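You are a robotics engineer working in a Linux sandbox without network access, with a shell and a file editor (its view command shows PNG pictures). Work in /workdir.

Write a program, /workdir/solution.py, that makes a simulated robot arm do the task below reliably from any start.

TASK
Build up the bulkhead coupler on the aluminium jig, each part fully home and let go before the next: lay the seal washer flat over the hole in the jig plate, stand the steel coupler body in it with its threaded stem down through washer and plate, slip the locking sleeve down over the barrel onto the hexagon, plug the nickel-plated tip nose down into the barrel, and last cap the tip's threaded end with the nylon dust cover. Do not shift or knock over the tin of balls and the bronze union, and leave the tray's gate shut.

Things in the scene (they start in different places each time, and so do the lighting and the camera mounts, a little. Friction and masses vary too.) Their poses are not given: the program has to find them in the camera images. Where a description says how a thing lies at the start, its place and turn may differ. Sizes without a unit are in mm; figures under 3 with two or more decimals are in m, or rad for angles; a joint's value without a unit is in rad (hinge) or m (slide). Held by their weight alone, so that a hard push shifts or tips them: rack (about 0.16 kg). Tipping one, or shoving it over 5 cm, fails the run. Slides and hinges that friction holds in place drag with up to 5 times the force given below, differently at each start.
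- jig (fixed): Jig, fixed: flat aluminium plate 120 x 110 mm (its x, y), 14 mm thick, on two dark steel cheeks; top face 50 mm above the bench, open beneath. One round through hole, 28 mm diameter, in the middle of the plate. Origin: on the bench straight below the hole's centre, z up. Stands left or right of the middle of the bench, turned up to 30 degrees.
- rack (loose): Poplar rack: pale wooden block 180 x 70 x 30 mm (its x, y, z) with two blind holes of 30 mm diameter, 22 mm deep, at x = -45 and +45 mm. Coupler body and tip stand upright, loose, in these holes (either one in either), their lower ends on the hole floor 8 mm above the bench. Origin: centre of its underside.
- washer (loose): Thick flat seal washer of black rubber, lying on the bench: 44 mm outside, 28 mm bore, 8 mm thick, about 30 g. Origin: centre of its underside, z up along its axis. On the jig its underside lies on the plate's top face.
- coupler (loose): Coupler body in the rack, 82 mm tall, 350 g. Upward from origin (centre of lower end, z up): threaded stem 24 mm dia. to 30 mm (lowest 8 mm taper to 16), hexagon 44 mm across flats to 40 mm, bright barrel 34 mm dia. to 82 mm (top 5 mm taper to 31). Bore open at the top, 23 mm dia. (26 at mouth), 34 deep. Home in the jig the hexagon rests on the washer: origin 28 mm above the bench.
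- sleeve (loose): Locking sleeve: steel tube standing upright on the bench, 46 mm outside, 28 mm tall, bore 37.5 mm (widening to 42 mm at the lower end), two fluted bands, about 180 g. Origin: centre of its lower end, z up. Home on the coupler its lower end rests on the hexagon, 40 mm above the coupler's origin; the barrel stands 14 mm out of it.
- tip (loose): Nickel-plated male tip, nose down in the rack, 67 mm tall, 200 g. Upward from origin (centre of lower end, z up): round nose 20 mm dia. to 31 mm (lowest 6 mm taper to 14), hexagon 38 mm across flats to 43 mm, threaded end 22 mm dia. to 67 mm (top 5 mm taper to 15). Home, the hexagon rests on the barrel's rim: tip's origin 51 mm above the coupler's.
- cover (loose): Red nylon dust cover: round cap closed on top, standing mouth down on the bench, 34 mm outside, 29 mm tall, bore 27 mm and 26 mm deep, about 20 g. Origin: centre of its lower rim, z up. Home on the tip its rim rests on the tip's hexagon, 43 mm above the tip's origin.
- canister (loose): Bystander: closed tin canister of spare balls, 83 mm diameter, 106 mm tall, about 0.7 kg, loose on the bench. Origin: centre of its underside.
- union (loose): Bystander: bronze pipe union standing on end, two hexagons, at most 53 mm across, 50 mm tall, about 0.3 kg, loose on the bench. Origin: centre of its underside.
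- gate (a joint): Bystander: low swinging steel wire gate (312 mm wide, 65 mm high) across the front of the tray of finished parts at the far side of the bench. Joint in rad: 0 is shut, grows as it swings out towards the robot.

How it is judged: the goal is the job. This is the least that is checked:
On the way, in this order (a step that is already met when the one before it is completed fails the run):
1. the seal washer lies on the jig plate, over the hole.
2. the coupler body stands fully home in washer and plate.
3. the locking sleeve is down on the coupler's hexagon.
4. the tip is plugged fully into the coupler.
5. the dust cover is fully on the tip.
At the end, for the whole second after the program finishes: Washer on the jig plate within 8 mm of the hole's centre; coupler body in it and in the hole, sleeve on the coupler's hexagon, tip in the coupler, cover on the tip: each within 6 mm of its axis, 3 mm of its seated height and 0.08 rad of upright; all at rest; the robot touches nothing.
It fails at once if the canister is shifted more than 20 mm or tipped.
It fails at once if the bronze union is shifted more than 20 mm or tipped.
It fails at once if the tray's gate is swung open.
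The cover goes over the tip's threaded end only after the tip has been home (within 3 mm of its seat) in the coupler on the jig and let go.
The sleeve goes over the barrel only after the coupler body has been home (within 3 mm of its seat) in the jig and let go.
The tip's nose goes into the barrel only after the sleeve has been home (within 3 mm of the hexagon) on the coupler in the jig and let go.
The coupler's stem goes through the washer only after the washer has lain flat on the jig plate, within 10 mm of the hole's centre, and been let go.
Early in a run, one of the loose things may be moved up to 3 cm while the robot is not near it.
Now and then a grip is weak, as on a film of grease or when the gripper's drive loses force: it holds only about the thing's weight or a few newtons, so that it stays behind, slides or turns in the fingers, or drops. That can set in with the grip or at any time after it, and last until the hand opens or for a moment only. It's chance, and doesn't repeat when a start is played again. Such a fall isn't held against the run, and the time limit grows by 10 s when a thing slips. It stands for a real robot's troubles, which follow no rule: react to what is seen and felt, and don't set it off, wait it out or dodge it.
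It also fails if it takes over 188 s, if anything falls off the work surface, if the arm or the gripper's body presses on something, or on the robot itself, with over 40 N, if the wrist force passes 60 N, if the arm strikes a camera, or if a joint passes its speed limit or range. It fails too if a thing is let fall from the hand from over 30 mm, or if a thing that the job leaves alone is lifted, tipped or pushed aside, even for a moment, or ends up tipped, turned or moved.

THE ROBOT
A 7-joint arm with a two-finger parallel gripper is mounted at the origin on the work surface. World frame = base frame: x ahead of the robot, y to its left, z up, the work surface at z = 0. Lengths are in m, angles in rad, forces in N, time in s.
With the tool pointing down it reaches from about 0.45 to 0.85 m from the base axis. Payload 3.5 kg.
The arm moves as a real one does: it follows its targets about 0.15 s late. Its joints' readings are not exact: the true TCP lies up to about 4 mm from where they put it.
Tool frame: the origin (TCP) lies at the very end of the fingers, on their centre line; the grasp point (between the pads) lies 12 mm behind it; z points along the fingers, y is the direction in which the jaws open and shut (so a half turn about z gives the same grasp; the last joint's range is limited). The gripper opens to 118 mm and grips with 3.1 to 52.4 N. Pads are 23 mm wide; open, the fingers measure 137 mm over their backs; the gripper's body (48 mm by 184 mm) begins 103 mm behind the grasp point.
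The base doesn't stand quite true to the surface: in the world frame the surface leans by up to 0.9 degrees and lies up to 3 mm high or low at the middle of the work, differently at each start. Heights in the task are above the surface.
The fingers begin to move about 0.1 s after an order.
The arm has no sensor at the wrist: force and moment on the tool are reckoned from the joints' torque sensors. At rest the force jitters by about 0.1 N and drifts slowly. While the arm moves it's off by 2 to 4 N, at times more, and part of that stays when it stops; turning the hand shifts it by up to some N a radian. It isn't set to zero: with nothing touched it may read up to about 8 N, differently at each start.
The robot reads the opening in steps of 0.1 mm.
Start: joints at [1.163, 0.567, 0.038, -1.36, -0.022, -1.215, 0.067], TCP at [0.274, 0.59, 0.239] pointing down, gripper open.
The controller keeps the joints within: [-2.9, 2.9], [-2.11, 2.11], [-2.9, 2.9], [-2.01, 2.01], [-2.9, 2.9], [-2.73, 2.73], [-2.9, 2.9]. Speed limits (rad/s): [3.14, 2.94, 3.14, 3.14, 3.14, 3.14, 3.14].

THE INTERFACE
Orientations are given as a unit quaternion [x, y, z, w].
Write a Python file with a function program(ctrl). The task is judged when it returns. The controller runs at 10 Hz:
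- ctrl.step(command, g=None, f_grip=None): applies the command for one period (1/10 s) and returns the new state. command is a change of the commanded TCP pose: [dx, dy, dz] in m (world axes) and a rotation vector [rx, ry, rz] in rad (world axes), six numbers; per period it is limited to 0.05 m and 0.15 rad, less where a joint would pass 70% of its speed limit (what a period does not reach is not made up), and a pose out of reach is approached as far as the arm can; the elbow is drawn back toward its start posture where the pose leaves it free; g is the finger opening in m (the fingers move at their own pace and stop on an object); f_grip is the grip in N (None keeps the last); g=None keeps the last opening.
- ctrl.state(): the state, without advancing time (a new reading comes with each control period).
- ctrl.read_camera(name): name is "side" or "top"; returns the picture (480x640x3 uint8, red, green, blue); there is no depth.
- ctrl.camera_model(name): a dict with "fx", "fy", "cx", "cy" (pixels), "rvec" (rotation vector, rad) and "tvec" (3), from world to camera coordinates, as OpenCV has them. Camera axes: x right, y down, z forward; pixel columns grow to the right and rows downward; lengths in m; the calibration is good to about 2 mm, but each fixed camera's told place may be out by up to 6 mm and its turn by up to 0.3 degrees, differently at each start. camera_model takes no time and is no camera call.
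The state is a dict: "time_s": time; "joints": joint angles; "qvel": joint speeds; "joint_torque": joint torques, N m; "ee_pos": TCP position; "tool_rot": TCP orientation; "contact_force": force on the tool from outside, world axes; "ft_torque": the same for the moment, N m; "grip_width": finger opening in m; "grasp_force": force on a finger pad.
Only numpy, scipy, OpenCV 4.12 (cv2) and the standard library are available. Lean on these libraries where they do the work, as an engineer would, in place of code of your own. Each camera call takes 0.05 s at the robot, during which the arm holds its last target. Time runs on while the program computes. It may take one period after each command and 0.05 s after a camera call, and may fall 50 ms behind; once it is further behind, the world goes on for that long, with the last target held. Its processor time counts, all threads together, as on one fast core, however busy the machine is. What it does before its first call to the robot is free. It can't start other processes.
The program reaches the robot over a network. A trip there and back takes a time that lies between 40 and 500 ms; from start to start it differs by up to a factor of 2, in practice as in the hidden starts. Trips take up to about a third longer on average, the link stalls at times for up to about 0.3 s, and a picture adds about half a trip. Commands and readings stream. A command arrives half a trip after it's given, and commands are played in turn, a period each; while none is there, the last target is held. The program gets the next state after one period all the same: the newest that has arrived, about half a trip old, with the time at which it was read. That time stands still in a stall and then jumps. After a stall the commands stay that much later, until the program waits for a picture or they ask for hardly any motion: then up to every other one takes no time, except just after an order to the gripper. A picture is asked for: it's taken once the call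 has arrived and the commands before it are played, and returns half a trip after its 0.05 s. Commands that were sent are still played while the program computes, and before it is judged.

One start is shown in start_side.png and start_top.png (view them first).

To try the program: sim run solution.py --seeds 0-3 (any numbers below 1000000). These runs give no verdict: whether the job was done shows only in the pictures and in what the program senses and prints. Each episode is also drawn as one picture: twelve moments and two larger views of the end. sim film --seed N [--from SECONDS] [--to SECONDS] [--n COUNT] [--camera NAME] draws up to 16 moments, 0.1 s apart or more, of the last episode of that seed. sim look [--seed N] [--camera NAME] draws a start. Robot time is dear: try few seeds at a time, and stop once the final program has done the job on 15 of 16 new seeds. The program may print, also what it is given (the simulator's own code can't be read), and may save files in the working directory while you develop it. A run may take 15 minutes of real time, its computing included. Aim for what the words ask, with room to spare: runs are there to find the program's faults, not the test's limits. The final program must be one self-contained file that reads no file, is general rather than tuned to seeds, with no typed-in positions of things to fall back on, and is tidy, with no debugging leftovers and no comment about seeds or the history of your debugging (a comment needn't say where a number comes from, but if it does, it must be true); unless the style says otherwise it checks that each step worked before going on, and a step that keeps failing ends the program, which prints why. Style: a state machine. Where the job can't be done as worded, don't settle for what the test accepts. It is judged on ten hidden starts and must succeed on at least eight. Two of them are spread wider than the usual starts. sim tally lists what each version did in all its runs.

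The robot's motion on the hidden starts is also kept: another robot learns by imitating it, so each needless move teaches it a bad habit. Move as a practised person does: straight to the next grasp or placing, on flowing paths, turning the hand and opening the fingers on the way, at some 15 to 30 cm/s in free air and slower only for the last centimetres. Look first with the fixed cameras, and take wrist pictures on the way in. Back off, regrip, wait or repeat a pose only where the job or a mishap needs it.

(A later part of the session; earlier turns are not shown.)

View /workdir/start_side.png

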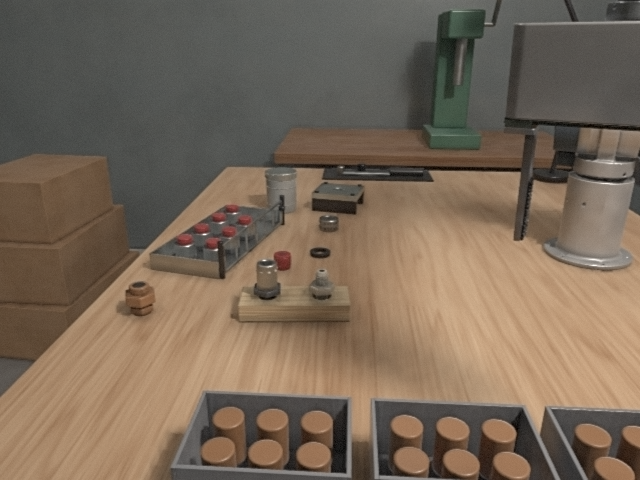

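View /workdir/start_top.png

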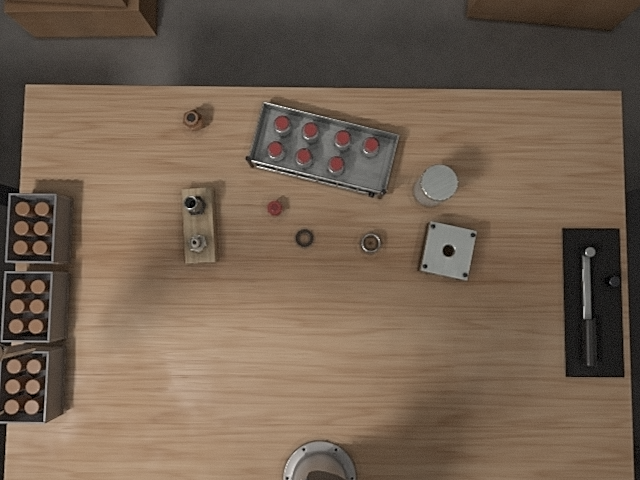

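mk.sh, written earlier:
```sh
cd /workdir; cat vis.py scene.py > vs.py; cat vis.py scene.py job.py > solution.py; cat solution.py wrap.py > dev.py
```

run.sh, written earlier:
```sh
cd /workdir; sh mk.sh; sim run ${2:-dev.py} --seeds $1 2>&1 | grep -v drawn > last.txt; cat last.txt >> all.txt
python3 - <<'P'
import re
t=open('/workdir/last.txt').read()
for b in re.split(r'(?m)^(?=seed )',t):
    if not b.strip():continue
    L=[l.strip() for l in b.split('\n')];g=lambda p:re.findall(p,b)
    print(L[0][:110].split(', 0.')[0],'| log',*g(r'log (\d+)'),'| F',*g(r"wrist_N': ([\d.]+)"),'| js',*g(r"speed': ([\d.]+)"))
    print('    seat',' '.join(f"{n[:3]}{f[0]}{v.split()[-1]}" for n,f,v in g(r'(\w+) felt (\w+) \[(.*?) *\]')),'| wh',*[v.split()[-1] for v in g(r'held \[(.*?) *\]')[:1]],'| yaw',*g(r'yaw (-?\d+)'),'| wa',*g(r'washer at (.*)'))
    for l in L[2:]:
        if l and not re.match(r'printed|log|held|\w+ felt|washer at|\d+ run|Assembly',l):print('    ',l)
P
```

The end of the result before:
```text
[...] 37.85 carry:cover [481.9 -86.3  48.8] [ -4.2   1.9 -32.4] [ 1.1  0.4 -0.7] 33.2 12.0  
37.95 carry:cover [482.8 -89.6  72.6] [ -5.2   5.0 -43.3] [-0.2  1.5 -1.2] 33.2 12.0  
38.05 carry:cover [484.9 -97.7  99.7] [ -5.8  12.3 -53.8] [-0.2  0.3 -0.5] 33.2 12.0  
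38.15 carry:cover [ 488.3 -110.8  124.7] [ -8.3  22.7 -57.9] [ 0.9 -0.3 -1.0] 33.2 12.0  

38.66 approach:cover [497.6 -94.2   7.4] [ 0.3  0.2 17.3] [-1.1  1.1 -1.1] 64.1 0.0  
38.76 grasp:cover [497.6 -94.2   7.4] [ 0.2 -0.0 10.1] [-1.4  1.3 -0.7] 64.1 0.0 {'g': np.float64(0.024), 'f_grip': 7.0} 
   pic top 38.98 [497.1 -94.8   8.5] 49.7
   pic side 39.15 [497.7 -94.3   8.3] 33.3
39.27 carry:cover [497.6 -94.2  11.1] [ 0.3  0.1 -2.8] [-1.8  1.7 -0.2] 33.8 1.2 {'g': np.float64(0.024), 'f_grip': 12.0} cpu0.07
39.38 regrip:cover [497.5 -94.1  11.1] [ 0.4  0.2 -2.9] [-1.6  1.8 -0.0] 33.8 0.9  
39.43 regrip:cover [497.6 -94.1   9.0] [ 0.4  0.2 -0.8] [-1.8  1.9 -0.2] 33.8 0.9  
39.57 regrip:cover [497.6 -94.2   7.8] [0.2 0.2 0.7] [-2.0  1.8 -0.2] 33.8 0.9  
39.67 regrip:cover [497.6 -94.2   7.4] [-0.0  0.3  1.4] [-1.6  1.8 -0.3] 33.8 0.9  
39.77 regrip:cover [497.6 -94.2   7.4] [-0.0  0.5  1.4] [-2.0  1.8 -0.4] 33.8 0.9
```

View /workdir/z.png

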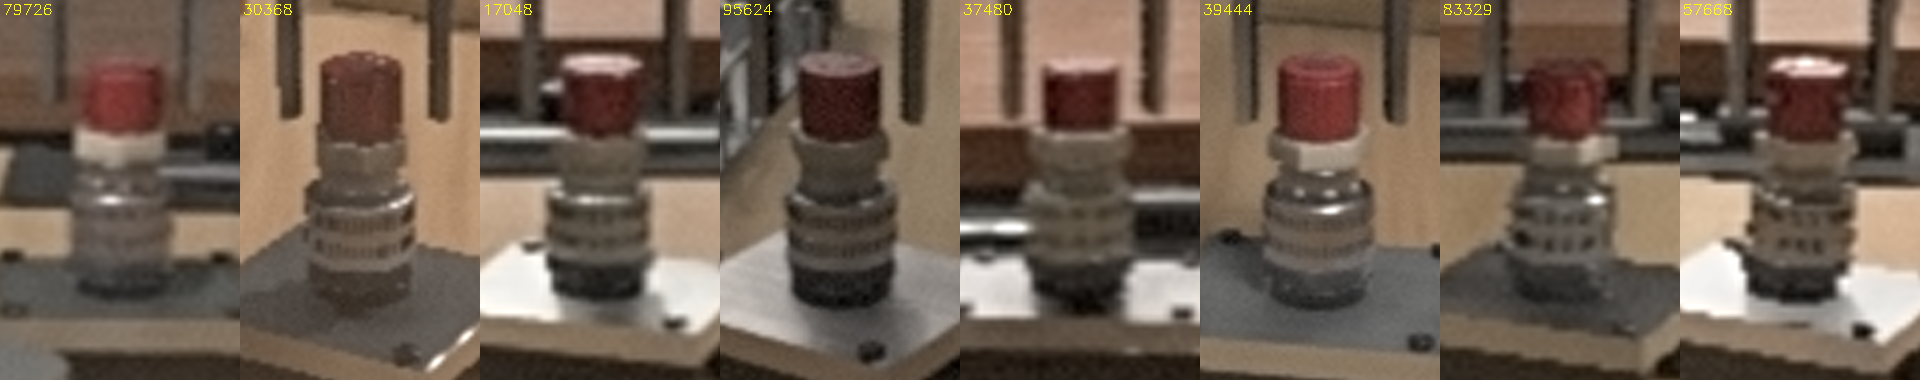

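```bash
cd /workdir && cat mk.sh run.sh && wc -l vis.py scene.py job.py && cat vis.py
```

```bash
cd /workdir && cat scene.py
```

```bash
cd /workdir && head -c 29000 job.py
```

```bash
cd /workdir && tail -c +29001 job.py; cat wrap.py; sim tally
```

```text
cd /workdir; cat vis.py scene.py > vs.py; cat vis.py scene.py job.py > solution.py; cat solution.py wrap.py > dev.py
cd /workdir; sh mk.sh; sim run ${2:-dev.py} --seeds $1 2>&1 | grep -v drawn > last.txt; cat last.txt >> all.txt
python3 - <<'P'
import re
t=open('/workdir/last.txt').read()
for b in re.split(r'(?m)^(?=seed )',t):
    if not b.strip():continue
    L=[l.strip() for l in b.split('\n')];g=lambda p:re.findall(p,b)
    print(L[0][:110].split(', 0.')[0],'| log',*g(r'log (\d+)'),'| F',*g(r"wrist_N': ([\d.]+)"),'| js',*g(r"speed': ([\d.]+)"))
    print('    seat',' '.join(f"{n[:3]}{f[0]}{v.split()[-1]}" for n,f,v in g(r'(\w+) felt (\w+) \[(.*?) *\]')),'| wh',*[v.split()[-1] for v in g(r'held \[(.*?) *\]')[:1]],'| yaw',*g(r'yaw (-?\d+)'),'| wa',*g(r'washer at (.*)'))
    for l in L[2:]:
        if l and not re.match(r'printed|log|held|\w+ felt|washer at|\d+ run|Assembly',l):print('    ',l)
P
  295 vis.py
  224 scene.py
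  483 job.py
 1002 total
from collections import Counter
from dataclasses import dataclass
from enum import Enum, auto

import cv2
import numpy as np
from scipy.optimize import least_squares
from scipy.spatial.transform import Rotation

cv2.setNumThreads(1)
MM = 1e-3
UP = np.array([0.0, 0.0, 1.0])
DOWN = Rotation.from_euler("x", np.pi)


def unit(v):
    return v / np.linalg.norm(v, axis=-1, keepdims=True)


def turn(yaw):
    return Rotation.from_euler("z", yaw).as_matrix()


# ---------------------------------------------------------------- shapes

class Prism:
    """Convex polygon (anticlockwise, mm) drawn out from z0 to z1.

    A hole shows only its upper rim. Shade is 1 if it looks darker than its surroundings, -1 if lighter."""

    def __init__(self, polygon, z0, z1, hole=False, shade=0):
        self.corners = np.asarray(polygon, float) * MM
        self.z0, self.z1, self.hole, self.shade = z0 * MM, z1 * MM, hole, shade
        self.sides = np.roll(self.corners, -1, 0) - self.corners
        self.normals = unit(np.c_[self.sides[:, 1], -self.sides[:, 0]])
        self.planes = np.r_[np.c_[self.normals, np.zeros(len(self.sides))], [UP, -UP]]
        self.offsets = np.r_[(self.normals * self.corners).sum(1), self.z1, -self.z0]
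        counts = np.ceil(np.linalg.norm(self.sides, axis=1) / (4 * MM)).astype(int)
        self.side_of = np.repeat(np.arange(len(counts)), counts)
        share = np.concatenate([(np.arange(n) + 0.5) / n for n in counts])
        self.rim = self.corners[self.side_of] + share[:, None] * self.sides[self.side_of]

    def edges(self, eye):
        """Rows of point, direction and way towards the lighter side (or zero) along the edges that face the eye."""
        facing = self.planes @ eye > self.offsets
        wall = facing[self.side_of]
        rows = []
        for z, cap in ((self.z1, facing[-2]), (self.z0, facing[-1]))[:1 if self.hole else 2]:
            keep = wall ^ cap if self.shade and not self.hole else wall | cap
            rows.append(np.c_[self.rim[keep], np.full(keep.sum(), z), self.sides[self.side_of[keep]], np.zeros(keep.sum())])
        if not self.hole:
            zs = np.arange(self.z0 + 2 * MM, self.z1 - MM, 3 * MM)
            for corner in self.corners[facing[:-2] != np.roll(facing[:-2], 1)]:
                rows.append(np.c_[np.tile(corner, (len(zs), 1)), zs, np.tile(UP, (len(zs), 1))])
        rows = np.concatenate(rows)
        middle = np.r_[self.corners.mean(0), self.z1 if self.hole else (self.z0 + self.z1) / 2]
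        return np.c_[rows, self.shade * (rows[:, :3] - middle)]

    def hides(self, points, eye):
        """Which of the points the prism hides from the eye."""
        rate = (eye - points) @ self.planes.T + 1e-12
        cut = (self.offsets - 0.3 * MM - points @ self.planes.T) / rate
        return np.where(rate < 0, cut, 0).max(1).clip(0) < np.where(rate > 0, cut, 1).min(1)


class Bevelled(Prism):
    """The gripper's body from the side: its upper bevel shines and its lower one is dark."""

    def edges(self, eye):
        rows = super().edges(eye)
        level = rows[:, 5] == 0
        rows[level, 6:] = UP * MM
        return rows[~level | (np.cross(rows[:, 3:6], eye - rows[:, :3])[:, 2] < 0)]


def disc(diameter, x=0, y=0, n=24):
    a = np.arange(n) * 2 * np.pi / n
    return np.c_[x + diameter / 2 * np.cos(a), y + diameter / 2 * np.sin(a)]


def box(dx, dy, x=0, y=0, radius=0):
    signs = [(1, 1), (-1, 1), (-1, -1), (1, -1)]
    arc = np.linspace(0, np.pi / 2, 4 if radius else 1)
    return [(x + sx * (dx / 2 - radius) + radius * np.cos(a + k * np.pi / 2),
             y + sy * (dy / 2 - radius) + radius * np.sin(a + k * np.pi / 2))
            for k, (sx, sy) in enumerate(signs) for a in arc]


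SHAPES = {
    "jig": [Prism(box(120, 110), 36, 50), Prism(disc(28), 36, 50, hole=True)]
           + [Prism(box(120, 12, y=y), 0, 36, shade=1) for y in (-49, 49)],
    "rack": [Prism(box(180, 70), 0, 30)],
    "washer": [Prism(disc(44), 0, 8, shade=1), Prism(disc(28), 0, 8, hole=True, shade=-1)],
    "coupler": [Prism(disc(24), 8, 30), Prism(disc(47), 30, 40, shade=1), Prism(disc(34), 40, 80),
                Prism(disc(24), 48, 81, hole=True, shade=1)],
    "sleeve": [Prism(disc(46), 0, 28), Prism(disc(37.5), 0, 28, hole=True)],
    "tip": [Prism(disc(20), 4, 31), Prism(disc(41), 31, 43), Prism(disc(22), 43, 63),
            Prism(disc(8, n=12), 60, 67, hole=True, shade=1)],
    "cover": [Prism(disc(34), 0, 29, shade=1)],
    "canister": [Prism(disc(83, n=32), 0, 106)],
    "union": [Prism(disc(50), 0, 50)],
}
JIG_FACE = [Prism(box(120, 110), 36, 50, hole=True), Prism(disc(28), 36, 50, hole=True)] \
    + [Prism(disc(9.5, x, y, 12), 50, 53, hole=True, shade=1) for x in (-48, 48) for y in (-47.7, 47.7)]
# Height above a thing's origin of the feature by which the top camera finds it.
MARK = {"jig": 50 * MM, "washer": 6 * MM, "coupler": 81 * MM, "sleeve": 27 * MM, "tip": 67 * MM,
        "cover": 18 * MM, "canister": 106 * MM, "union": 50 * MM}
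BODY = Prism(box(47, 182, radius=12), 122, 204)
BODY_FLANK = Bevelled(box(47, 182, radius=12), 123.5, 202.5)
BODY_TOP = Prism(box(47, 182, radius=12), 122, 204, hole=True, shade=-1)
WRIST = Prism(disc(60), 203, 400)


def fingers(opening):
    """The padded ends of the fingers; like BODY and WRIST, with z from the TCP up to the wrist."""
    return [Prism(box(21, 9, y=s * (opening / MM + 9) / 2), 0, 62) for s in (-1, 1)]


@dataclass
class Solid:
    prisms: list
    pos: np.ndarray
    rot: np.ndarray

    def local(self, points):
        return (points - self.pos) @ self.rot

    def hides(self, points, eye):
        points, eye = self.local(points), self.local(eye)
        return sum((p.hides(points, eye) for p in self.prisms if not p.hole), np.zeros(len(points))) > 0

    def outline(self, eye, others=()):
        """The edges that the eye can see, as the three column groups of Prism.edges."""
        rows = np.concatenate([p.edges(self.local(eye)) for p in self.prisms])
        points = rows[:, :3] @ self.rot.T + self.pos
        seen = ~np.any([s.hides(points, eye) for s in (self, *others)], axis=0)
        return points[seen], unit(rows[seen, 3:6]) @ self.rot.T, rows[seen, 6:] @ self.rot.T


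# ---------------------------------------------------------------- cameras

class Camera:
    """Pinhole camera; `fix` corrects its told turn (3), place (3) and focal length (1)."""

    def __init__(self, model, fix=np.zeros(7)):
        told = cv2.Rodrigues(np.asarray(model["rvec"], float))[0]
        self.rot = cv2.Rodrigues(fix[:3])[0] @ told
        self.eye = -told.T @ model["tvec"] + fix[3:6]
        self.focal = np.array([model["fx"], model["fy"]]) * (1 + fix[6])
        self.centre = np.array([model["cx"], model["cy"]])

    def project(self, points):
        p = (points - self.eye) @ self.rot.T
        return p[..., :2] / p[..., 2:] * self.focal + self.centre

    def lift(self, pixels, heights, bench):
        """Where the pixels' rays pass the given heights above the bench (z at x = y = 0, and slopes)."""
        flat = (np.asarray(pixels, float) - self.centre) / self.focal
        rays = np.concatenate([flat, np.ones_like(flat[..., :1])], -1) @ self.rot
        normal = np.array([-bench[1], -bench[2], 1])
        return self.eye + rays * ((bench[0] + heights - self.eye @ normal) / (rays @ normal))[..., None]


@dataclass
class Match:
    shift: np.ndarray      # pixels from where the outline was expected
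    score: float           # mean edge strength along the outline, 0 to 1
    spread: np.ndarray     # uncertainty of the shift in column and row


def match_outline(image, camera, outline, reach, before=None, start=(0, 0)):
    """Slide an outline up to `reach` pixels from `start` over the picture to where it lies best on edges.

    Edges that are also in the picture `before` don't count."""
    points, directions, lighter = outline
    pixels = camera.project(points)
    along = unit(camera.project(points + MM * directions) - pixels)
    normals = along[:, ::-1] * [-1, 1]
    shade = np.sign(((camera.project(points + lighter) - pixels) * normals).sum(1))
    pixels = pixels + start
    inside = np.all((pixels > reach) & (pixels < np.array(image.shape[1::-1]) - reach), axis=1)
    if inside.sum() < 12:
        return Match(np.zeros(2), 0.0, np.full(2, np.inf))
    pixels, shade, normals = pixels[inside], shade[inside], normals[inside]
    pitch = 0.25
    half = int((reach * 1.42 + 2) / pitch)
    taps = (pixels[:, None] + normals[:, None] * (np.arange(-half, half + 1) * pitch)[:, None]).astype(np.float32)

    def slopes(picture):
        profile = cv2.remap(picture, taps, None, cv2.INTER_CUBIC, borderMode=cv2.BORDER_REPLICATE)
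        profile = cv2.GaussianBlur(profile.astype(np.float32), (13, 1), 2.0)
        return np.gradient(profile, pitch, axis=1)

    slope = slopes(image)
    size = np.sqrt((slope ** 2).mean(2))
    if before is not None:
        size = np.minimum(size, np.sqrt(((slope - slopes(before)) ** 2).mean(2)))
    size[shade[:, None] * slope.mean(2) < 0] = 0
    strength = size / (size + 15) * (1 + np.abs(shade[:, None]))

    def sample(shifts):
        at = normals @ shifts.T / pitch + half
        rows = np.broadcast_to(np.arange(len(at))[:, None], at.shape)
        return cv2.remap(strength.astype(np.float32), at.astype(np.float32), rows.astype(np.float32), cv2.INTER_LINEAR)

    best = np.zeros(2)
    for span, step in ((reach, 0.5), (0.5, 0.05)):
        ticks = np.arange(-span, span + step / 2, step)
        shifts = best + np.stack(np.meshgrid(ticks, ticks), -1).reshape(-1, 2)
        best = shifts[sample(shifts).sum(0).argmax()]
    found = sample(best[None])[:, 0]
    return Match(best + start, found.sum() / (1 + np.abs(shade)).sum(), 0.25 + 4 / (found @ normals ** 2 + 0.1))


def greyness(image):
    """A picture in which bare metal is light and wood is dark, whatever the light on them."""
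    red, _, blue = cv2.split(image.astype(np.float32) + 4)
    return cv2.merge([(200 - 900 * (red - blue) / (red + blue)).clip(0, 200)] * 3)


class TopView:
    """Colour maps of a top picture, relative to the bench's wood, and ring averages over them."""

    def __init__(self, image, camera, around=None, reach=0.1):
        self.camera = camera
        whole = np.array([[0.24, -0.54, 0.03], [1.0, 0.54, 0.03]])
        corners = camera.project(whole if around is None else around + [[-reach, -reach, 0], [reach, reach, 0]])
        self.origin, end = corners.min(0).clip(0).astype(int), corners.max(0).astype(int)
        crop = image[self.origin[1]:end[1], self.origin[0]:end[0]].astype(np.float32)
        logs = np.log(cv2.GaussianBlur(crop, (0, 0), 0.6) + 8)
        sample = image[120:400:6, 100:540:6].reshape(-1, 3).astype(np.float32)
        wood = np.log(np.median(sample[sample[:, 0] > 1.25 * sample[:, 2]], axis=0) + 8).astype(np.float32)
        logs -= wood
        self.light = logs.mean(2)
        self.grey = ((logs[..., 2] - logs[..., 0]) / (wood[0] - wood[2])).clip(-0.3, 1)
        self.red = logs[..., 0] - logs[..., 1]

    def scale(self, height):
        """Pixels per mm at a height."""
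        return self.camera.focal[0] * MM / (self.camera.eye[2] - height * MM)

    def ring(self, values, inner, outer, height):
        inner, outer = inner * self.scale(height), outer * self.scale(height)
        r = np.hypot(*np.mgrid[-int(outer) - 1:int(outer) + 2, -int(outer) - 1:int(outer) + 2])
        kernel = (outer + 0.5 - r).clip(0, 1) * ((r - inner + 0.5).clip(0, 1) if inner else 1)
        return cv2.filter2D(values, -1, (kernel / kernel.sum()).astype(np.float32))

    def contrast(self, values, band, others, height):
        """By how much a ring exceeds the highest of some other rings around the same centre."""
        return self.ring(values, *band, height) - np.max([self.ring(values, *o, height) for o in others], axis=0)

    def likeness(self, name):
        """Map that peaks at the centre of the named thing's top."""
        grey, dark, red, h = self.grey, -self.light, self.red, MARK[name] / MM
        if name == "jig":
            return np.minimum(self.contrast(grey, (20, 50), [(0, 9)], h), self.ring(grey, 20, 50, h) - 0.3) \
                + 0.3 * self.contrast(dark, (0, 12), [(17, 40)], h).clip(max=1) - self.ring(red.clip(0), 0, 60, h) * 10
        if name == "canister":
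            return self.contrast(grey, (0, 39), [(45, 56)], h) + self.ring(grey, 0, 12, h) - 1 \
                - self.ring(red.clip(0), 0, 45, h) * 10
        if name == "cover":
            return self.contrast(red, (0, 14), [(22, 30)], h) - self.ring(grey, 24, 34, h).clip(0)
        if name == "sleeve":
            return self.contrast(grey, (18, 23), [(0, 13), (28, 34)], h)
        if name == "washer":
            return self.contrast(dark, (15, 21), [(0, 11), (25, 30)], h)
        if name == "coupler":
            return self.contrast(grey, (0, 17), [(30, 40)], h) + self.contrast(dark, (0, 10), [(13, 17)], h).clip(max=0.5)
        if name == "tip":
            return self.contrast(grey, (0, 16), [(26, 34)], h) + self.contrast(dark, (0, 3), [(6, 10)], h).clip(max=0.3)
        return self.contrast(grey, (0, 8), [(13, 23)], h) + 3 * self.contrast(red, (13, 23), [(30, 38)], h)

    def distance(self, point):
        """Map of the distance (m) from a point, at that point's height."""
        u, v = self.camera.project(point) - self.origin
        rows, columns = np.ogrid[:self.grey.shape[0], :self.grey.shape[1]]
        return np.hypot(columns - u, rows - v) / self.scale(point[2] / MM) * MM

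    def peak(self, values, allowed):
        """Pixel and value of a map's highest allowed point."""
        values = values.astype(np.float32)
        _, peak, _, at = cv2.minMaxLoc(values, allowed.astype(np.uint8))
        patch = (cv2.getRectSubPix(values, (5, 5), at) - 0.6 * peak).clip(1e-9)
        return self.origin + at + (np.mgrid[-2:3, -2:3][::-1] * patch).sum((1, 2)) / patch.sum(), peak

    def tray(self, allowed):
        """Mask of the largest grey patch."""
        mask = (((self.grey > 0.45) | (self.red > 0.15)) & allowed).astype(np.uint8)
        mask = cv2.morphologyEx(cv2.morphologyEx(mask, cv2.MORPH_CLOSE, np.ones((7, 7))), cv2.MORPH_OPEN, np.ones((9, 9)))
        caps = (self.red > 0.25).astype(np.uint8)
        _, labels = cv2.connectedComponents(mask)
        counts = np.bincount(labels[caps > 0], minlength=2)
        return labels == 1 + counts[1:].argmax()
```

```text

# ---------------------------------------------------------------- scene

BORES = {"coupler": ((0, 11), (13, 16)), "tip": ((0, 4), (6, 9))}   # radii of the dark bore and of the rim around it


class Calibration:
    """Both cameras and the bench's plane in the frame that the arm reports.

    Fitted to sightings of the hand, to things seen by both cameras, and to heights found by touch."""

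    # turn, place and focal length of each camera; bench height and slopes; lean of the hand
    PRIOR = np.r_[[0.003] * 3, [0.004] * 3, 0.002, [0.003] * 3, [0.004] * 3, 0.002, 0.003, 0.009, 0.009, 0.003, 0.003]

    def __init__(self, models):
        self.models = models
        self.hand = {"top": np.empty((0, 10)), "side": np.empty((0, 10))}   # TCP, lever, pixel, spread
        self.pairs = np.empty((0, 7))                                       # top pixel, height, side pixel, spread
        self.touches = np.empty((0, 3))
        self.adopt(np.zeros(len(self.PRIOR)))

    def adopt(self, x):
        self.x, p = x, x * self.PRIOR
        self.cameras = {"top": Camera(self.models["top"], p[:7]), "side": Camera(self.models["side"], p[7:14])}
        self.bench = np.array([p[14] - 0.55 * p[15], p[15], p[16]])
        self.normal = unit(np.array([-p[15], -p[16], 1]))
        self.lean = p[17:19]

    def height(self, points):
        """Height of points above the bench."""
        return points[..., 2] - self.bench[0] - points[..., :2] @ self.bench[1:]

    def hand_lean(self, tcp):
        """Rotation vector by which the hand leans off its reported orientation."""
        radial = unit(tcp * [1, 1, 0])
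        return self.lean[0] * radial + self.lean[1] * np.cross(UP, radial)

    def residuals(self, x):
        self.adopt(x)
        parts = [x, self.height(self.touches) / MM]
        for name, rows in self.hand.items():
            points = rows[:, :3] + rows[:, 3:6] + np.cross(self.hand_lean(rows[:, :3]), rows[:, 3:6])
            parts.append((self.cameras[name].project(points) - rows[:, 6:8]) / rows[:, 8:])
        points = self.cameras["top"].lift(self.pairs[:, :2], self.pairs[:, 2], self.bench)
        parts.append((self.cameras["side"].project(points) - self.pairs[:, 3:5]) / self.pairs[:, 5:])
        return np.concatenate([part.ravel() for part in parts])

    def solve(self):
        self.adopt(least_squares(self.residuals, self.x.copy(), loss="soft_l1", f_scale=1.5, ftol=1e-3, max_nfev=12).x)


@dataclass
class Thing:
    name: str
    pixel: np.ndarray      # of its mark in the top picture
    base: float            # height of its origin above the bench
    likeness: float
    yaw: float = 0.0
    score: float = 0.0


class Scene:
    """Where everything is, kept up to date from the two cameras."""

    LEAST_LIKENESS = {"jig": 0.5, "canister": 0.2, "cover": 0.13, "coupler": 0.45, "tip": 0.4,
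                      "sleeve": 0.14, "washer": 0.22, "union": 0.2}

    def __init__(self, models):
        self.cal = Calibration(models)
        self.things = {}
        self.first = {}
        self.rack = self.tray = None

    def position(self, name):
        thing = self.things[name]
        mark = self.cal.cameras["top"].lift(thing.pixel, thing.base + MARK[name], self.cal.bench)
        return mark - self.cal.normal * MARK[name]

    def solid(self, name, pos=None):
        """The named thing as a solid, where it stands or at pos."""
        level = Rotation.from_rotvec(np.cross(UP, self.cal.normal)).as_matrix()
        if name == "rack":
            return Solid(SHAPES[name], self.rack[0], level @ turn(self.rack[1]))
        return Solid(SHAPES[name], self.position(name) if pos is None else pos, level @ turn(self.things[name].yaw))

    def match(self, view, image, solid, reach, others=(), before=None, start=(0, 0)):
        camera = self.cal.cameras[view]
        return match_outline(image, camera, solid.outline(camera.eye, others), reach, before, start)

    def match_top(self, name, image):
        solid = self.solid(name)
        if name == "jig":
            solid.prisms = JIG_FACE
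        # The colour maps place sleeve and cover better than their edges do.
        return self.match("top", image, solid, {"coupler": 4, "tip": 5, "sleeve": 0, "cover": 0}.get(name, 2))

    def refine(self, name, image):
        """Move a thing to where its outline fits the top picture."""
        thing = self.things[name]
        match = self.match_top(name, image)
        thing.pixel, thing.score = thing.pixel + match.shift, match.score
        if name in BORES:
            mark = self.position(name) + UP * MARK[name]
            view, (bore, rim) = TopView(image, self.cal.cameras["top"], mark, 0.05), BORES[name]
            thing.pixel = view.peak(view.contrast(-view.light, bore, [rim], mark[2] / MM), view.distance(mark) < 6 * MM)[0]

    def survey(self, top, side):
        """Find everything in the first pictures. Returns the name of a thing that is missing, if any."""
        self.first = {"top": top, "side": side}
        view = TopView(top, self.cal.cameras["top"])
        rows, columns = np.indices(view.grey.shape)
        ground = view.camera.lift(np.dstack([columns, rows]) + view.origin, 0.03, self.cal.bench)
        free = (ground[..., 0] > 0.26) & (ground[..., 0] < 0.96) & (np.abs(ground[..., 1]) < 0.5)
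        for name, radius in (("jig", 0.085), ("canister", 0.05), ("cover", 0.035), ("coupler", 0.04),
                             ("tip", 0.04), ("sleeve", 0.04), ("washer", 0.04), ("union", 0.03)):
            allowed = free
            if name == "cover":
                tray = view.tray(free)
                self.tray = ground[::3, ::3][cv2.dilate(tray.astype(np.uint8), np.ones((7, 7)))[::3, ::3] > 0]
                self.tray[:, 2] = 0.09
                allowed = free = free & ~cv2.dilate(tray.astype(np.uint8), np.ones((11, 11))).astype(bool)
            if name == "tip":
                allowed = free & (np.abs(view.distance(self.position("coupler") + UP * MARK[name]) - 0.09) < 0.02)
            pixel, likeness = view.peak(view.likeness(name), allowed)
            if likeness < self.LEAST_LIKENESS[name]:
                return name
            self.things[name] = Thing(name, pixel, 8 * MM if name in ("coupler", "tip") else 0.0, likeness)
            away = view.distance(self.position(name) + UP * MARK[name])
            free = free & (away > radius)
            if name == "jig":
                self.turn_jig(top, ground[(away < 0.085) & (view.grey > 0.6)])
            self.refine(name, top)
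        self.place_rack()
        self.pair_up(side)
        return None

    def turn_jig(self, top, plate):
        jig = self.things["jig"]
        guess = np.radians((cv2.minAreaRect(plate[:, :2].astype(np.float32))[2] + 45) % 90 - 45)
        yaws, scores = guess + np.radians([-3, -1.5, 0, 1.5, 3]), []
        for jig.yaw in yaws:
            scores.append(self.match_top("jig", top).score)
        jig.yaw = np.average(yaws, weights=(np.array(scores) / max(scores)) ** 20)

    def place_rack(self):
        ends = np.array([self.position("coupler"), self.position("tip")])
        self.rack = (ends.mean(0) - UP * 8 * MM, np.arctan2(*(ends[0] - ends[1])[1::-1]))

    def pair_up(self, side):
        """Tie the cameras and the bench together through the things that both cameras see."""
        for names, reach in ((["jig"], 10), (["washer", "cover", "canister"], 5), (["sleeve", "coupler", "tip"], 1.5)):
            solids = {name: self.solid(name) for name in [*self.things, "rack"]}
            for name in names:
                match = self.match("side", side, solids[name], reach, [s for n, s in solids.items() if n != name])
                if match.score > 0.3:
                    thing = self.things[name]
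                    seen = self.cal.cameras["side"].project(solids[name].pos + self.cal.normal * MARK[name]) + match.shift
                    self.cal.pairs = np.vstack([self.cal.pairs, np.r_[thing.pixel, thing.base + MARK[name], seen, match.spread]])
            self.cal.solve()

    def sight_hand(self, view, image, state):
        """Add the hand's place in a picture to the calibration, if it shows well."""
        tcp, before = state["ee_pos"], self.first[view]
        told = Rotation.from_quat(state["tool_rot"]) * DOWN
        rot = (Rotation.from_rotvec(self.cal.hand_lean(tcp)) * told).as_matrix()
        reach = 4 if len(self.cal.hand[view]) else 11

        def note(match, lever, doubt):
            seen = self.cal.cameras[view].project(tcp + rot[:, 2] * lever) + match.shift
            self.cal.hand[view] = np.vstack([self.cal.hand[view], np.r_[tcp, told.apply(UP * lever), seen, match.spread + doubt]])

        if view == "top":
            wrist = [Solid([WRIST], tcp, rot)]
            rough = self.match(view, greyness(image), Solid([BODY_TOP], tcp, rot), reach, wrist, greyness(before))
            if rough.score > 0.4:
                note(rough, 0.2, 0.4)
                note(self.match(view, image, Solid([BODY], tcp, rot), 0.75, wrist, before, rough.shift), 0.2, 0.1)
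            return
        hiders = [self.solid(name) for name in ("jig", "canister")]
        body = self.match(view, image, Solid([BODY_FLANK], tcp, rot), reach, hiders, before)
        if body.score > 0.28:
            note(body, 0.16, 0)
            if abs(rot[0, 1]) > 0.85:
                pads = self.match(view, image, Solid(fingers(state["grip_width"]), tcp, rot), 1, hiders, before, body.shift)
                if pads.score > 0.3:
                    note(pads, 0.03, [0.1, 5])

    def track(self, top, name, reach=0.04):
        """Look for a thing near its last place. Returns whether it was seen."""
        old = self.things[name]
        mark = self.position(name) + UP * MARK[name]
        view = TopView(top, self.cal.cameras["top"], mark, reach + 0.06)
        pixel, likeness = view.peak(view.likeness(name), view.distance(mark) < reach)
        if likeness < (0.9 if name == "union" else 0.7) * old.likeness:
            return False
        self.things[name] = new = Thing(name, pixel, old.base, old.likeness)
        self.refine(name, top)
        seen = new.score > 0.75 * old.score
        if not seen or np.linalg.norm(new.pixel - old.pixel) < (0.3 if name in BORES else 1.2):
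            self.things[name] = old
        new.score = old.score
        return seen

    def looks_seated(self, side, before, name, origin, hiders):
        """Whether a side picture shows the thing at origin rather than stuck higher up."""
        scores = [self.match("side", side, self.solid(name, origin + UP * lift * MM), 1.2, hiders, before).score
                  for lift in (0, 14, 22, 30, 40)]
        print("  seated?", np.round(scores, 2))
        return scores[0] > max(0.17, max(scores[1:]) - 0.02)

    def put(self, name, origin, base):
        """Note that a thing now stands with its origin at this point, `base` above the bench."""
        thing = self.things[name]
        thing.pixel, thing.base = self.cal.cameras["top"].project(origin + self.cal.normal * MARK[name]), base

    def obstacles(self, but=None):
        """Points on the tops of all things but one."""
        clouds = [self.tray]
        for name in [*self.things, "rack"]:
            if name != but:
                solid = self.solid(name)
                clouds += [np.c_[p.rim[::2] * share, np.full(len(p.rim[::2]), p.z1)] @ solid.rot.T + solid.pos
                           for p in solid.prisms if not p.hole for share in (1, 0.5)]
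        return np.concatenate(clouds)
```

```text

# ---------------------------------------------------------------- motion

PERIOD = 0.1
CRUISE, ACCELERATION, TURN_RATE = 0.30, 0.8, 1.3
FULL_OPENING = 0.118


def gaps(cloud, xy, yaw, opening):
    """Level distances of points from the fingers' span and from the gripper's body."""
    local = np.abs((cloud[:, :2] - xy) @ turn(yaw)[:2, :2])
    return [np.linalg.norm((local - half).clip(0), axis=1) for half in ([0.0115, opening / 2 + 0.0095], [0.024, 0.092])]


def skim_height(cloud, xy, yaw, opening, margin, load=(-1, 0)):
    """TCP height at which the hand or its load (radius, overhang below the TCP) would just graze the points."""
    to_fingers, to_body = gaps(cloud, xy, yaw, opening)
    to_load = np.linalg.norm(cloud[:, :2] - xy, axis=1) - load[0]
    return max(np.max(cloud[gap < margin, 2] + drop, initial=-1)
               for gap, drop in ((to_fingers, 0), (to_body, -0.107), (to_load, load[1])))


def has_turn_to_spare(pos, yaw):
    """Whether the last joint stays well within range; close to the base the elbow swings out and adds to it."""
    return -2.45 < np.arctan2(pos[1], pos[0]) - yaw - np.clip((0.5 - np.hypot(*pos[:2])) * 11, 0, 1.3) < 2.65


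def bezier(u, a, b, c, d):
    return (1 - u) ** 3 * a + 3 * u * (1 - u) * ((1 - u) * b + u * c) + u ** 3 * d


def orientation(angles):
    """Tool orientation for the angles: lean about x and y (with the bench), and yaw."""
    return Rotation.from_rotvec([*angles[:2], 0]) * Rotation.from_euler("z", angles[2]) * DOWN


class Arm:
    """Keeps the commanded pose and plays smooth moves."""

    def __init__(self, ctrl):
        self.ctrl = ctrl
        self.state = ctrl.state()
        self.pos = self.state["ee_pos"].copy()
        self.rot = Rotation.from_quat(self.state["tool_rot"])
        self.angles = np.array([0, 0, (self.rot * DOWN).as_euler("ZYX")[0]])
        self.opening = FULL_OPENING
        self.order = {}

    @property
    def yaw(self):
        return self.angles[2]

    def grip(self, opening=None, force=None):
        """Give the gripper an order with the next step."""
        self.opening = self.opening if opening is None else opening
        self.order = {"g": self.opening, "f_grip": force or self.order.get("f_grip")}

    def step(self, pos=None, angles=None):
        pos, angles = self.pos if pos is None else pos, self.angles if angles is None else angles
        rot = orientation(angles)
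        self.state = self.ctrl.step(np.r_[pos - self.pos, (rot * self.rot.inv()).as_rotvec()], **self.order)
        self.pos, self.rot, self.angles, self.order = pos, rot, angles, {}

    def wait(self, done, limit):
        """Hold the pose until done() or for `limit` seconds. Returns done()."""
        for _ in range(round(limit / PERIOD)):
            if done():
                break
            self.step()
        return done()

    def picture(self, view):
        image = self.ctrl.read_camera(view)
        self.state = self.ctrl.state()
        return image

    def lag(self):
        return self.pos - self.state["ee_pos"]

    def follow(self, path, limits, angles, end_speed=0.0, each=None):
        """Run along a dense path of positions and angles within its speed limits.

        each(index) is called after every step; the move is broken off, and False returned, if it returns True."""
        lengths = np.linalg.norm(np.diff(path, axis=0), axis=1) + 1e-9
        heading = np.diff(path, axis=0) / lengths[:, None]
        bend = np.r_[0, np.linalg.norm(np.diff(heading, axis=0), axis=1) / lengths[1:], 0]
        speeds = np.minimum(limits, np.sqrt(1.5 * ACCELERATION / (bend + 1e-9)).clip(0.06))
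        speeds[1:] = np.minimum(speeds[1:], TURN_RATE * lengths / (np.linalg.norm(np.diff(angles, axis=0), axis=1) + 1e-12))
        speeds[0], speeds[-1] = 0, min(speeds[-1], end_speed)
        for i, length in enumerate(lengths):
            speeds[i + 1] = min(speeds[i + 1], np.sqrt(speeds[i] ** 2 + 2 * ACCELERATION * length))
        for i, length in reversed(list(enumerate(lengths))):
            speeds[i] = min(speeds[i], np.sqrt(speeds[i + 1] ** 2 + 2 * ACCELERATION * length))
        times = np.r_[0, np.cumsum(2 * lengths / (speeds[1:] + speeds[:-1] + 1e-9))]
        for t in np.linspace(0, times[-1], int(np.ceil(times[-1] / PERIOD)) + 1)[1:]:
            pose = np.array([np.interp(t, times, column) for column in np.c_[path, angles].T])
            self.step(pose[:3], pose[3:])
            if each and each(np.searchsorted(times, t)):
                return False
        return True

    def shift(self, goal, speed):
        """Straight move."""
        self.follow(np.linspace(self.pos, goal, 30), np.full(30, speed), np.tile(self.angles, (30, 1)))

    def lower(self, goal, axis, speed, creep=None, mouth=None, abort=None):
        """Sink along the axis to goal. Stops, eases off and returns True if something pushes back.

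        The last `creep` is taken slowly and the arm is seen to arrive. The point `mouth` above the goal
        is passed slowly, and only once the arm is on the axis."""
        forces, waited = [self.state["contact_force"][2]], 0
        left = (self.pos - goal) @ axis
        while waited < 14 and not (abort and abort()):
            if left <= 0 and (creep is None or np.linalg.norm(self.lag()) < 1.3 * MM):
                break
            pace = min(speed, 0.03 + 5 * left if creep is None else 0.012 + 5 * max(0, left - creep))
            if mouth is not None:
                pace = min(pace, 0.02 + 5 * max(0, abs(left - mouth) - 4 * MM))
                astray = np.linalg.norm(np.cross(self.state["ee_pos"] - goal, axis)) > 3.5 * MM
                if astray and waited < 8 and 0 < left - mouth < 5 * MM:
                    pace = 0
            waited += min(pace, left) <= 0
            left = max(0.0, left - pace * PERIOD)
            self.step(goal + axis * left)
            force = self.state["contact_force"][2]
            if force > np.median(forces[-7:]) + 4.5 or force > forces[0] + 9:
                self.step(self.pos + axis * (MM - min(0, self.lag() @ axis)))
                return True
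            forces.append(force)
        return False


# ---------------------------------------------------------------- the job

@dataclass(frozen=True)
class Part:
    name: str
    width: float      # where it is gripped
    grip: float       # height of the TCP above its origin
    height: float
    radius: float
    seat: float       # height of its origin above the bench when home
    mouth: float      # the same when it first meets the stack
    press: float      # how far past the seat the hand may go to feel it
    force: float      # grip while it is carried


PARTS = [Part(name, *np.array(sizes) * MM, force) for name, *sizes, force in (
    ("washer", 44, 2.5, 8, 22, 50, 50, 0, 6.0),     # a hard grip would wedge the fingers onto its edge
    ("coupler", 34, 51, 82, 26, 28, 58, 5, 25.0),
    ("sleeve", 46, 8, 28, 23, 68, 110, 5, 20.0),
    ("tip", 22, 49.5, 67, 22, 79, 110, 4.5, 22.0),
    ("cover", 34, 8, 29, 17, 122, 146, 5, 12.0),
)]
LIGHT_GRIP = 7.0      # for closing on a part and for seating it
MOST_TRIES = 5


class State(Enum):
    SURVEY = auto()
    INSPECT = auto()
    APPROACH = auto()
    GRASP = auto()
    CARRY = auto()
    INSERT = auto()
    RELEASE = auto()
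    REGRIP = auto()
    UNJAM = auto()
    SEARCH = auto()
    WITHDRAW = auto()
    DONE = auto()
    FAILED = auto()


class Job:
    """The state machine: one method for each state, which returns the next state."""

    def __init__(self, ctrl):
        self.ctrl = ctrl
        self.scene = Scene({view: ctrl.camera_model(view) for view in ("top", "side")})
        self.cal = self.scene.cal
        self.arm = None
        self.index = 0
        self.tries = Counter()
        self.home_yaw = np.pi / 2
        self.clear = None       # height to which the hand must rise straight before it moves across
        self.held = None        # the TCP relative to the held part's origin, in the tool's axes
        self.source = None      # the TCP's place when the part was gripped
        self.top = self.side = None     # the last pictures
        self.seen_lately = set()        # things seen since the first part was picked up
        self.felt_home = False
        self.jams = 0
        self.reason = ""

    def run(self):
        state = State.SURVEY
        while state not in (State.DONE, State.FAILED):
            state = getattr(self, state.name.lower())()
        print("Assembly finished." if state is State.DONE else f"Stopped: {self.reason}.")

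    @property
    def part(self):
        return PARTS[self.index]

    def fail(self, reason):
        self.reason = reason
        return State.FAILED

    def retry(self, trouble, state):
        """Count a mishap with the present part, and go on with `state` unless there were too many."""
        self.tries[self.index] += 1
        print(f"{self.arm.state['time_s']:.1f} s: {self.part.name} {trouble}")
        return state if self.tries[self.index] <= MOST_TRIES else self.fail(f"the {self.part.name} {trouble} again")

    def next_part(self):
        self.scene.put(self.part.name, self.on_stack(self.part.seat), self.part.seat)
        self.index += 1
        if self.index == len(PARTS):
            return State.WITHDRAW
        return State.APPROACH if self.part.name in self.seen_lately else State.INSPECT

    def on_stack(self, height):
        return self.scene.position("jig") + self.cal.normal * height

    def tcp_for(self, height):
        """Where the TCP must be for the held part's origin to be on the stack's axis at this height."""
        return self.on_stack(height) + orientation([*np.cross(UP, self.cal.normal)[:2], self.home_yaw]).apply(self.held)

    def holding(self):
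        return self.arm.state["grip_width"] > self.part.width - 5 * MM

    def grip_is_weak(self):
        return self.arm.state["grasp_force"] < 0.6 * LIGHT_GRIP

    def choose_grasp(self, tcp):
        """Yaw and opening with room around the part, and the jaws as nearly along x as that allows."""
        cloud = self.scene.obstacles(but=self.part.name)
        cloud = cloud[np.linalg.norm(cloud[:, :2] - tcp[:2], axis=1) < 0.15]
        by_fingers, by_body = cloud[:, 2] > tcp[2] - 8 * MM, cloud[:, 2] > tcp[2] + 0.09
        options = []
        for swing in np.radians(np.arange(-170, 171, 10)):
            for play in (30 * MM, 18 * MM):
                yaw, opening = self.home_yaw + swing, self.part.width + play
                to_fingers, to_body = gaps(cloud, tcp[:2], yaw, opening)
                room = min(np.min(to_fingers[by_fingers], initial=0.016), np.min(to_body[by_body], initial=0.016))
                cost = (0.016 - room) * 200 + abs(swing) - play * 60 + 100 * (not has_turn_to_spare(tcp, yaw))
                options.append((cost, yaw, opening))
        return min(options)[1:]

    def travel(self, goal, yaw, opening=None, carrying=False, end_speed=0.0):
        """Rise clear if need be, and arc over whatever is in the way to goal. Returns False if the grip fails.

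        With an end speed, the hand arrives from straight above and is still sinking."""
        arm, part = self.arm, self.part
        cloud = self.scene.obstacles(but=part.name if carrying else None)
        load = (part.radius, part.grip) if carrying else (-1, 0)
        span = part.width if carrying else max(arm.opening, opening or 0)
        u = np.linspace(0, 1, 61)
        across = bezier(u, 0, 0 if self.clear else 1 / 3, 1 if end_speed else 2 / 3, 1)
        xy = arm.pos[:2] + across[:, None] * (goal - arm.pos)[:2]
        angles = arm.angles + bezier(u, 0, 0, 1, 1)[:, None] * (np.r_[np.cross(UP, self.cal.normal)[:2], yaw] - arm.angles)
        # The margins shrink towards both ends, where the hand is slow and close to things on purpose.
        room = (np.minimum(across, 1 - across) * np.linalg.norm(xy[-1] - xy[0]) / 0.04).clip(max=1)
        floor = np.array([skim_height(cloud, xy[i], angles[i, 2], opening if opening and i > 40 else span,
                                      0.006 + 0.02 * room[i], load) + 0.008 + 0.02 * room[i] for i in range(0, 61, 3)])
        low, high = max(arm.pos[2], self.clear or floor[0]), max(goal[2], floor[-1])
        first, second = (grid.reshape(-1, 1) for grid in np.meshgrid(
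            np.arange(0.02 if self.clear else -0.08, 0.36, 0.01), np.arange(0.02 if end_speed else -0.08, 0.36, 0.01)))
        arcs = bezier(u, low, low + first, high + second, high)
        costs = np.hypot(np.diff(arcs), np.linalg.norm(np.diff(xy, axis=0), axis=1)).sum(1) \
            + 50 * (floor - arcs[:, ::3]).max(1).clip(0)
        rise, sink = (np.arange(0, height, 2 * MM) for height in (low - arm.pos[2] - MM, high - goal[2] - MM))
        path = np.r_[arm.pos + np.outer(rise, UP), np.c_[xy, arcs[costs.argmin()]], goal + np.outer(sink[::-1], UP)]
        if carrying and part.name in BORES:
            # The arm sways towards its base as it starts to rise, which would drag the rack.
            sway = 3.2 * MM * np.sin(np.pi * (rise / 0.036).clip(max=1) ** 0.7)
            path[:len(rise)] += np.outer(sway, unit(arm.pos * [1, 1, 0]))
        limits = np.minimum(CRUISE, 0.07 + 4 * np.linalg.norm(path - goal, axis=1)) if end_speed else np.full(len(path), CRUISE)
        limits[:len(rise)] = 0.12 if carrying else 0.2

        def each(index):
            if opening and index > len(rise) + 5 and arm.opening != opening:
                arm.grip(opening)
            near_source = np.linalg.norm((arm.pos - path[0])[:2]) < 0.03
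            return carrying and (not self.holding() or near_source and self.grip_is_weak())

        self.clear = None
        return arm.follow(path, limits, np.pad(angles, ((len(rise), len(sink)), (0, 0)), "edge"), end_speed, each)

    def viewpoint(self, target, slack):
        """TCP position left of a target from which the wrist leaves the top camera's view of it free."""
        eye, cloud = self.cal.cameras["top"].eye, self.scene.obstacles()
        stop = target + UP * 0.05
        for _ in range(2):
            sight = [target[1] + (eye - target)[1] * (stop[2] + rise) / eye[2] for rise in (0.12, 0.34)]
            stop[1] = max(sight[0] + 0.05, sight[1] + 0.06) + slack
            stop[2] = max(stop[2], skim_height(cloud, stop[:2], self.home_yaw, self.part.width + 30 * MM, 0.025) + 0.03)
        return stop

    def look_from_top(self, waiting):
        """Update the calibration and the places of the waiting parts and the bystanders. Returns those seen."""
        self.top = self.arm.picture("top")
        self.scene.sight_hand("top", self.top, self.arm.state)
        old = {n: self.scene.position(n) for n in self.scene.things}
        seen = {name for name in [part.name for part in waiting] + ["canister", "union"] if self.scene.track(self.top, name)}
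        for n in seen:
            if np.linalg.norm(old[n] - self.scene.position(n)) > (0.008 if n in ('union', 'canister') else 0.002): print("  moved", n, round(self.arm.state["time_s"], 1), ((self.scene.position(n) - old[n]) * 1000).round(1))
        self.seen_lately |= seen
        if "coupler" in seen and "tip" in seen:
            self.scene.place_rack()
        return seen

    def look_from_side(self):
        self.side = self.arm.picture("side")
        self.scene.sight_hand("side", self.side, self.arm.state)
        self.cal.solve()

    def look_from(self, stop):
        """Go to a viewpoint and use both cameras there. Returns the names of the things seen."""
        self.travel(stop, self.home_yaw, self.part.width + 30 * MM)
        self.arm.wait(lambda: np.linalg.norm(self.arm.lag()) < 8 * MM, 0.6)
        seen = self.look_from_top(PARTS[self.index:])
        self.look_from_side()
        return seen

    def washer_offset(self):
        """How far the last top picture shows the washer from the hole; zero if the arm hides the jig."""
        if self.scene.match_top("jig", self.top).score < 0.8 * self.scene.things["jig"].score:
            return 0.0
        match = self.scene.match("top", self.top, self.scene.solid("washer"), 7)
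        if match.score < 0.4:
            return np.inf
        self.scene.things["washer"].pixel += match.shift
        print("  washer at", ((self.scene.position("washer") - self.on_stack(PARTS[0].seat)) * 1000).round(1))
        return np.linalg.norm(self.scene.position("washer") - self.on_stack(PARTS[0].seat))

    def let_go(self):
        """Start opening the fingers around the part, which they must then leave straight upwards."""
        self.arm.grip(self.part.width + 18 * MM)
        self.arm.step()
        self.clear = self.arm.pos[2] + self.part.height - self.part.grip + 0.012

    def wait_until_open(self):
        self.arm.wait(lambda: self.arm.state["grip_width"] > self.arm.opening - 8 * MM, 1.0)

    # ---- states

    def survey(self):
        missing = self.scene.survey(self.ctrl.read_camera("top"), self.ctrl.read_camera("side"))
        self.arm = Arm(self.ctrl)
        if missing:
            return self.fail(f"the {missing} is not to be seen")
        if not all(has_turn_to_spare(self.scene.position(name), self.home_yaw) for name in ["jig"] + [p.name for p in PARTS]):
            self.home_yaw = -np.pi / 2
        return State.INSPECT

    def inspect(self):
        """Stop just short of the part, where both cameras see the hand and the part is still in view."""
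        stop = self.viewpoint(self.scene.position(self.part.name), 0.012)
        if self.part.name in self.look_from(stop):
            return State.APPROACH
        return self.retry("is out of sight", State.SEARCH)

    def approach(self):
        arm, part, axis = self.arm, self.part, self.cal.normal
        tcp = self.scene.position(part.name) + axis * part.grip
        yaw, opening = self.choose_grasp(tcp)
        self.travel(tcp + axis * (part.height - part.grip + 12 * MM), yaw, opening, end_speed=0.07)
        if arm.lower(tcp, axis, 0.07, creep={"washer": 7 * MM, "tip": MM}.get(part.name)):
            early = (arm.state["ee_pos"] - tcp) @ axis
            print("  touch in approach", early)
            arm.step(arm.pos + axis * 2 * MM)
            if early > 3 * MM:
                self.clear = arm.pos[2] + part.height
                return self.retry("is not where it was seen", State.SEARCH)
        return State.GRASP

    def grasp(self):
        """Close the fingers, using that time for pictures, and check the grip."""
        arm, part = self.arm, self.part
        arm.grip(part.width - 10 * MM, min(part.force, LIGHT_GRIP))
        arm.step()
        self.look_from_top(PARTS[self.index + 1:])
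        self.look_from_side()
        if part.name == "coupler" and self.washer_offset() > 4.5 * MM:
            self.let_go()
            self.wait_until_open()
            self.index = 0
            return self.retry("is not over the hole", State.APPROACH if self.washer_offset() < np.inf else State.SEARCH)
        arm.wait(lambda: not self.grip_is_weak() or not self.holding(), 0.5)
        self.source = arm.pos
        if abs(arm.state["grip_width"] - part.width) > 2.8 * MM:
            self.let_go()
            self.wait_until_open()
            return self.retry("was not gripped squarely", State.SEARCH)
        if self.grip_is_weak():
            return self.retry("is gripped too weakly", State.REGRIP)
        # The jaws centre the part along y; its place along the pads and its height are as they were met.
        self.held = arm.rot.inv().apply(arm.state["ee_pos"] - self.scene.position(part.name)) * [1, 0, 1]
        print("  held", (self.held * 1000).round(1), "jaw off", round(arm.rot.inv().apply(arm.state["ee_pos"] - self.scene.position(part.name))[1] * 1000, 1), "yaw", round(np.degrees(arm.yaw)), round(arm.state["grip_width"], 4))
        self.jams = 0
        if self.index == 0:
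            self.seen_lately.clear()
        return State.CARRY

    def carry(self):
        arm, part = self.arm, self.part
        arm.grip(force=part.force)
        self.clear = arm.pos[2] + (0.04 if part.name in BORES else 0.025)
        if self.travel(self.tcp_for(part.mouth + 0.02), self.home_yaw, carrying=True, end_speed=0.07):
            return State.INSERT
        if self.holding():
            return self.retry("is slipping", State.REGRIP)
        return self.retry("slipped from the fingers", State.SEARCH)

    def insert(self):
        """Lower the part with a grip so light that it slides in the fingers rather than being forced."""
        arm, part, axis = self.arm, self.part, self.cal.normal
        home, press = self.tcp_for(part.seat), 0 if self.jams else part.press
        arm.grip(force=min(part.force, LIGHT_GRIP))
        felt = arm.lower(home - axis * press, axis, 0.07, creep=press + 2 * MM, abort=lambda: not self.holding(),
                         mouth=press + part.mouth - part.seat if part.mouth > part.seat else None)
        short = (arm.state["ee_pos"] - home) @ axis
        print(part.name, "felt", felt, ((arm.state["ee_pos"] - home) * 1000).round(1))
        if not self.holding():
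            return self.retry("slipped from the fingers", State.SEARCH)
        if felt and short > 17 * MM:
            return self.retry("is caught on the rim", State.UNJAM)
        self.felt_home = short < 4.5 * MM and (felt or part.name == "washer" and not self.grip_is_weak())
        return State.RELEASE

    def release(self):
        """Open the fingers, using that time for pictures. The part must have been felt or be seen to be home."""
        part, before = self.part, self.side
        self.let_go()
        self.look_from_top(PARTS[self.index + 1:])
        self.look_from_side()
        self.wait_until_open()
        hiders = [self.scene.solid(name) for name in ["jig", "canister"] + [p.name for p in PARTS[:self.index]]]
        if self.felt_home or self.scene.looks_seated(self.side, before, part.name, self.on_stack(part.seat), hiders):
            return self.next_part()
        return self.retry("does not look home", State.SEARCH)

    def regrip(self):
        """Set the part back down where it was taken from, open the fingers and grip it anew."""
        arm, axis = self.arm, self.cal.normal
        arm.wait(lambda: np.linalg.norm(arm.lag()) < 5 * MM, 0.4)
        if self.holding():
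            arm.shift(self.source + axis * ((arm.pos - self.source) @ axis), 0.1)
            arm.lower(self.source, axis, 0.04, creep=2 * MM, abort=lambda: not self.holding())
        if not self.holding():
            return State.SEARCH
        self.let_go()
        self.wait_until_open()
        arm.lower(self.source, axis, 0.05)
        return State.GRASP

    def unjam(self):
        """Lift the part off the rim and aim to one side and then the other, along the pads."""
        arm, part = self.arm, self.part
        self.held[2] = -((arm.state["ee_pos"] - self.on_stack(part.mouth)) @ self.cal.normal)
        self.jams += 1
        self.held[0] += 4.5 * MM * self.jams * (-1) ** self.jams
        arm.shift(arm.pos + UP * 0.01, 0.06)
        arm.shift(self.tcp_for(part.mouth + 0.01), 0.06)
        return State.INSERT

    def search(self):
        arm, part = self.arm, self.part
        arm.grip(part.width + 30 * MM)
        self.clear = self.clear or arm.pos[2] + 0.01
        seen = self.look_from(self.viewpoint(arm.state["ee_pos"] * [1, 1, 0], 0.12) + UP * 0.08)
        if part.name in seen or self.scene.track(self.top, part.name, 0.15):
            return State.APPROACH
        return self.fail("lost")

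    def withdraw(self):
        self.arm.shift(self.arm.pos + UP * 0.06, 0.2)
        return State.DONE


def program(ctrl):
    Job(ctrl).run()
```

```text

# ---- development logging
import pickle as _pk, time as _t
class _Ctl:
    def __init__(s,c):
        s.c=c;s.n=0;s.job=None;s.tag='';s.t=_t.process_time()
        m={v:c.camera_model(v) for v in('top','side')}
        name='%05d'%(abs(hash(float(m['top']['tvec'][0])))%100000);print('log',name)
        s.f=open('/workdir/data/r_%s.pkl'%name,'wb');s.put('m',m)
    def put(s,k,v): _pk.dump((k,v),s.f);s.f.flush()
    def state(s): return s.c.state()
    def camera_model(s,n): return s.c.camera_model(n)
    def step(s,cmd,**k):
        cpu=_t.process_time()-s.t
        r=s.c.step(cmd,**k); a=s.job.arm; s.n+=1
        s.put('log',dict(r,cmd=a.pos+cmd[:3],k=k,tag=s.tag,cpu=cpu)); s.t=_t.process_time(); return r
    def read_camera(s,n):
        im=s.c.read_camera(n); s.put('pics',dict(view=n,im=im,s=s.c.state(),tag=s.tag,x=s.job.cal.x.copy(),i=s.n,things={k:dict(vars(t)) for k,t in s.job.scene.things.items()})); return im
def program(ctrl):
    c=_Ctl(ctrl); j=Job(c); c.job=j
    for st in State:
        n=st.name.lower()
        if hasattr(j,n):
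            def w(f=getattr(j,n),n=n):
                c.tag=f'{n}:{PARTS[min(j.index,4)].name}'; return f()
            setattr(j,n,w)
    j.run()
    c.put('cal',dict(x=j.cal.x,hand=j.cal.hand,pairs=j.cal.pairs))
version 1, probe0.py: 12 runs, on seeds 0-11; peak wrist force 0 N, highest fall 0 mm, largest shift of a thing to be left alone 0 mm
version 2, probe1.py: 1 runs, on seeds 0; peak wrist force 30 N, highest fall 0 mm, largest shift of a thing to be left alone 0 mm
version 3, probe2.py: 1 runs, on seeds 6; peak wrist force 1 N, highest fall 0 mm, largest shift of a thing to be left alone 0 mm
version 4, dev.py: 2 runs, on seeds 0-1; peak wrist force 60 N, highest fall 0 mm, largest shift of a thing to be left alone 0 mm
version 5, dev.py: 2 runs, on seeds 0-1; peak wrist force 22 N, highest fall 0 mm, largest shift of a thing to be left alone 2 mm
version 6, dev.py: 8 runs, on seeds 2-9; peak wrist force 60 N, highest fall 0 mm, largest shift of a thing to be left alone 4 mm
version 7, dev.py: 8 runs, on seeds 3,5,7,10-14; peak wrist force 55 N, highest fall 2 mm, largest shift of a thing to be left alone 6 mm
version 8, dev.py: 8 runs, on seeds 3,11-12,15-19; peak wrist force 20 N, highest fall 0 mm, largest shift of a thing to be left alone 1 mm
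The program as it stands hasn't run.
```

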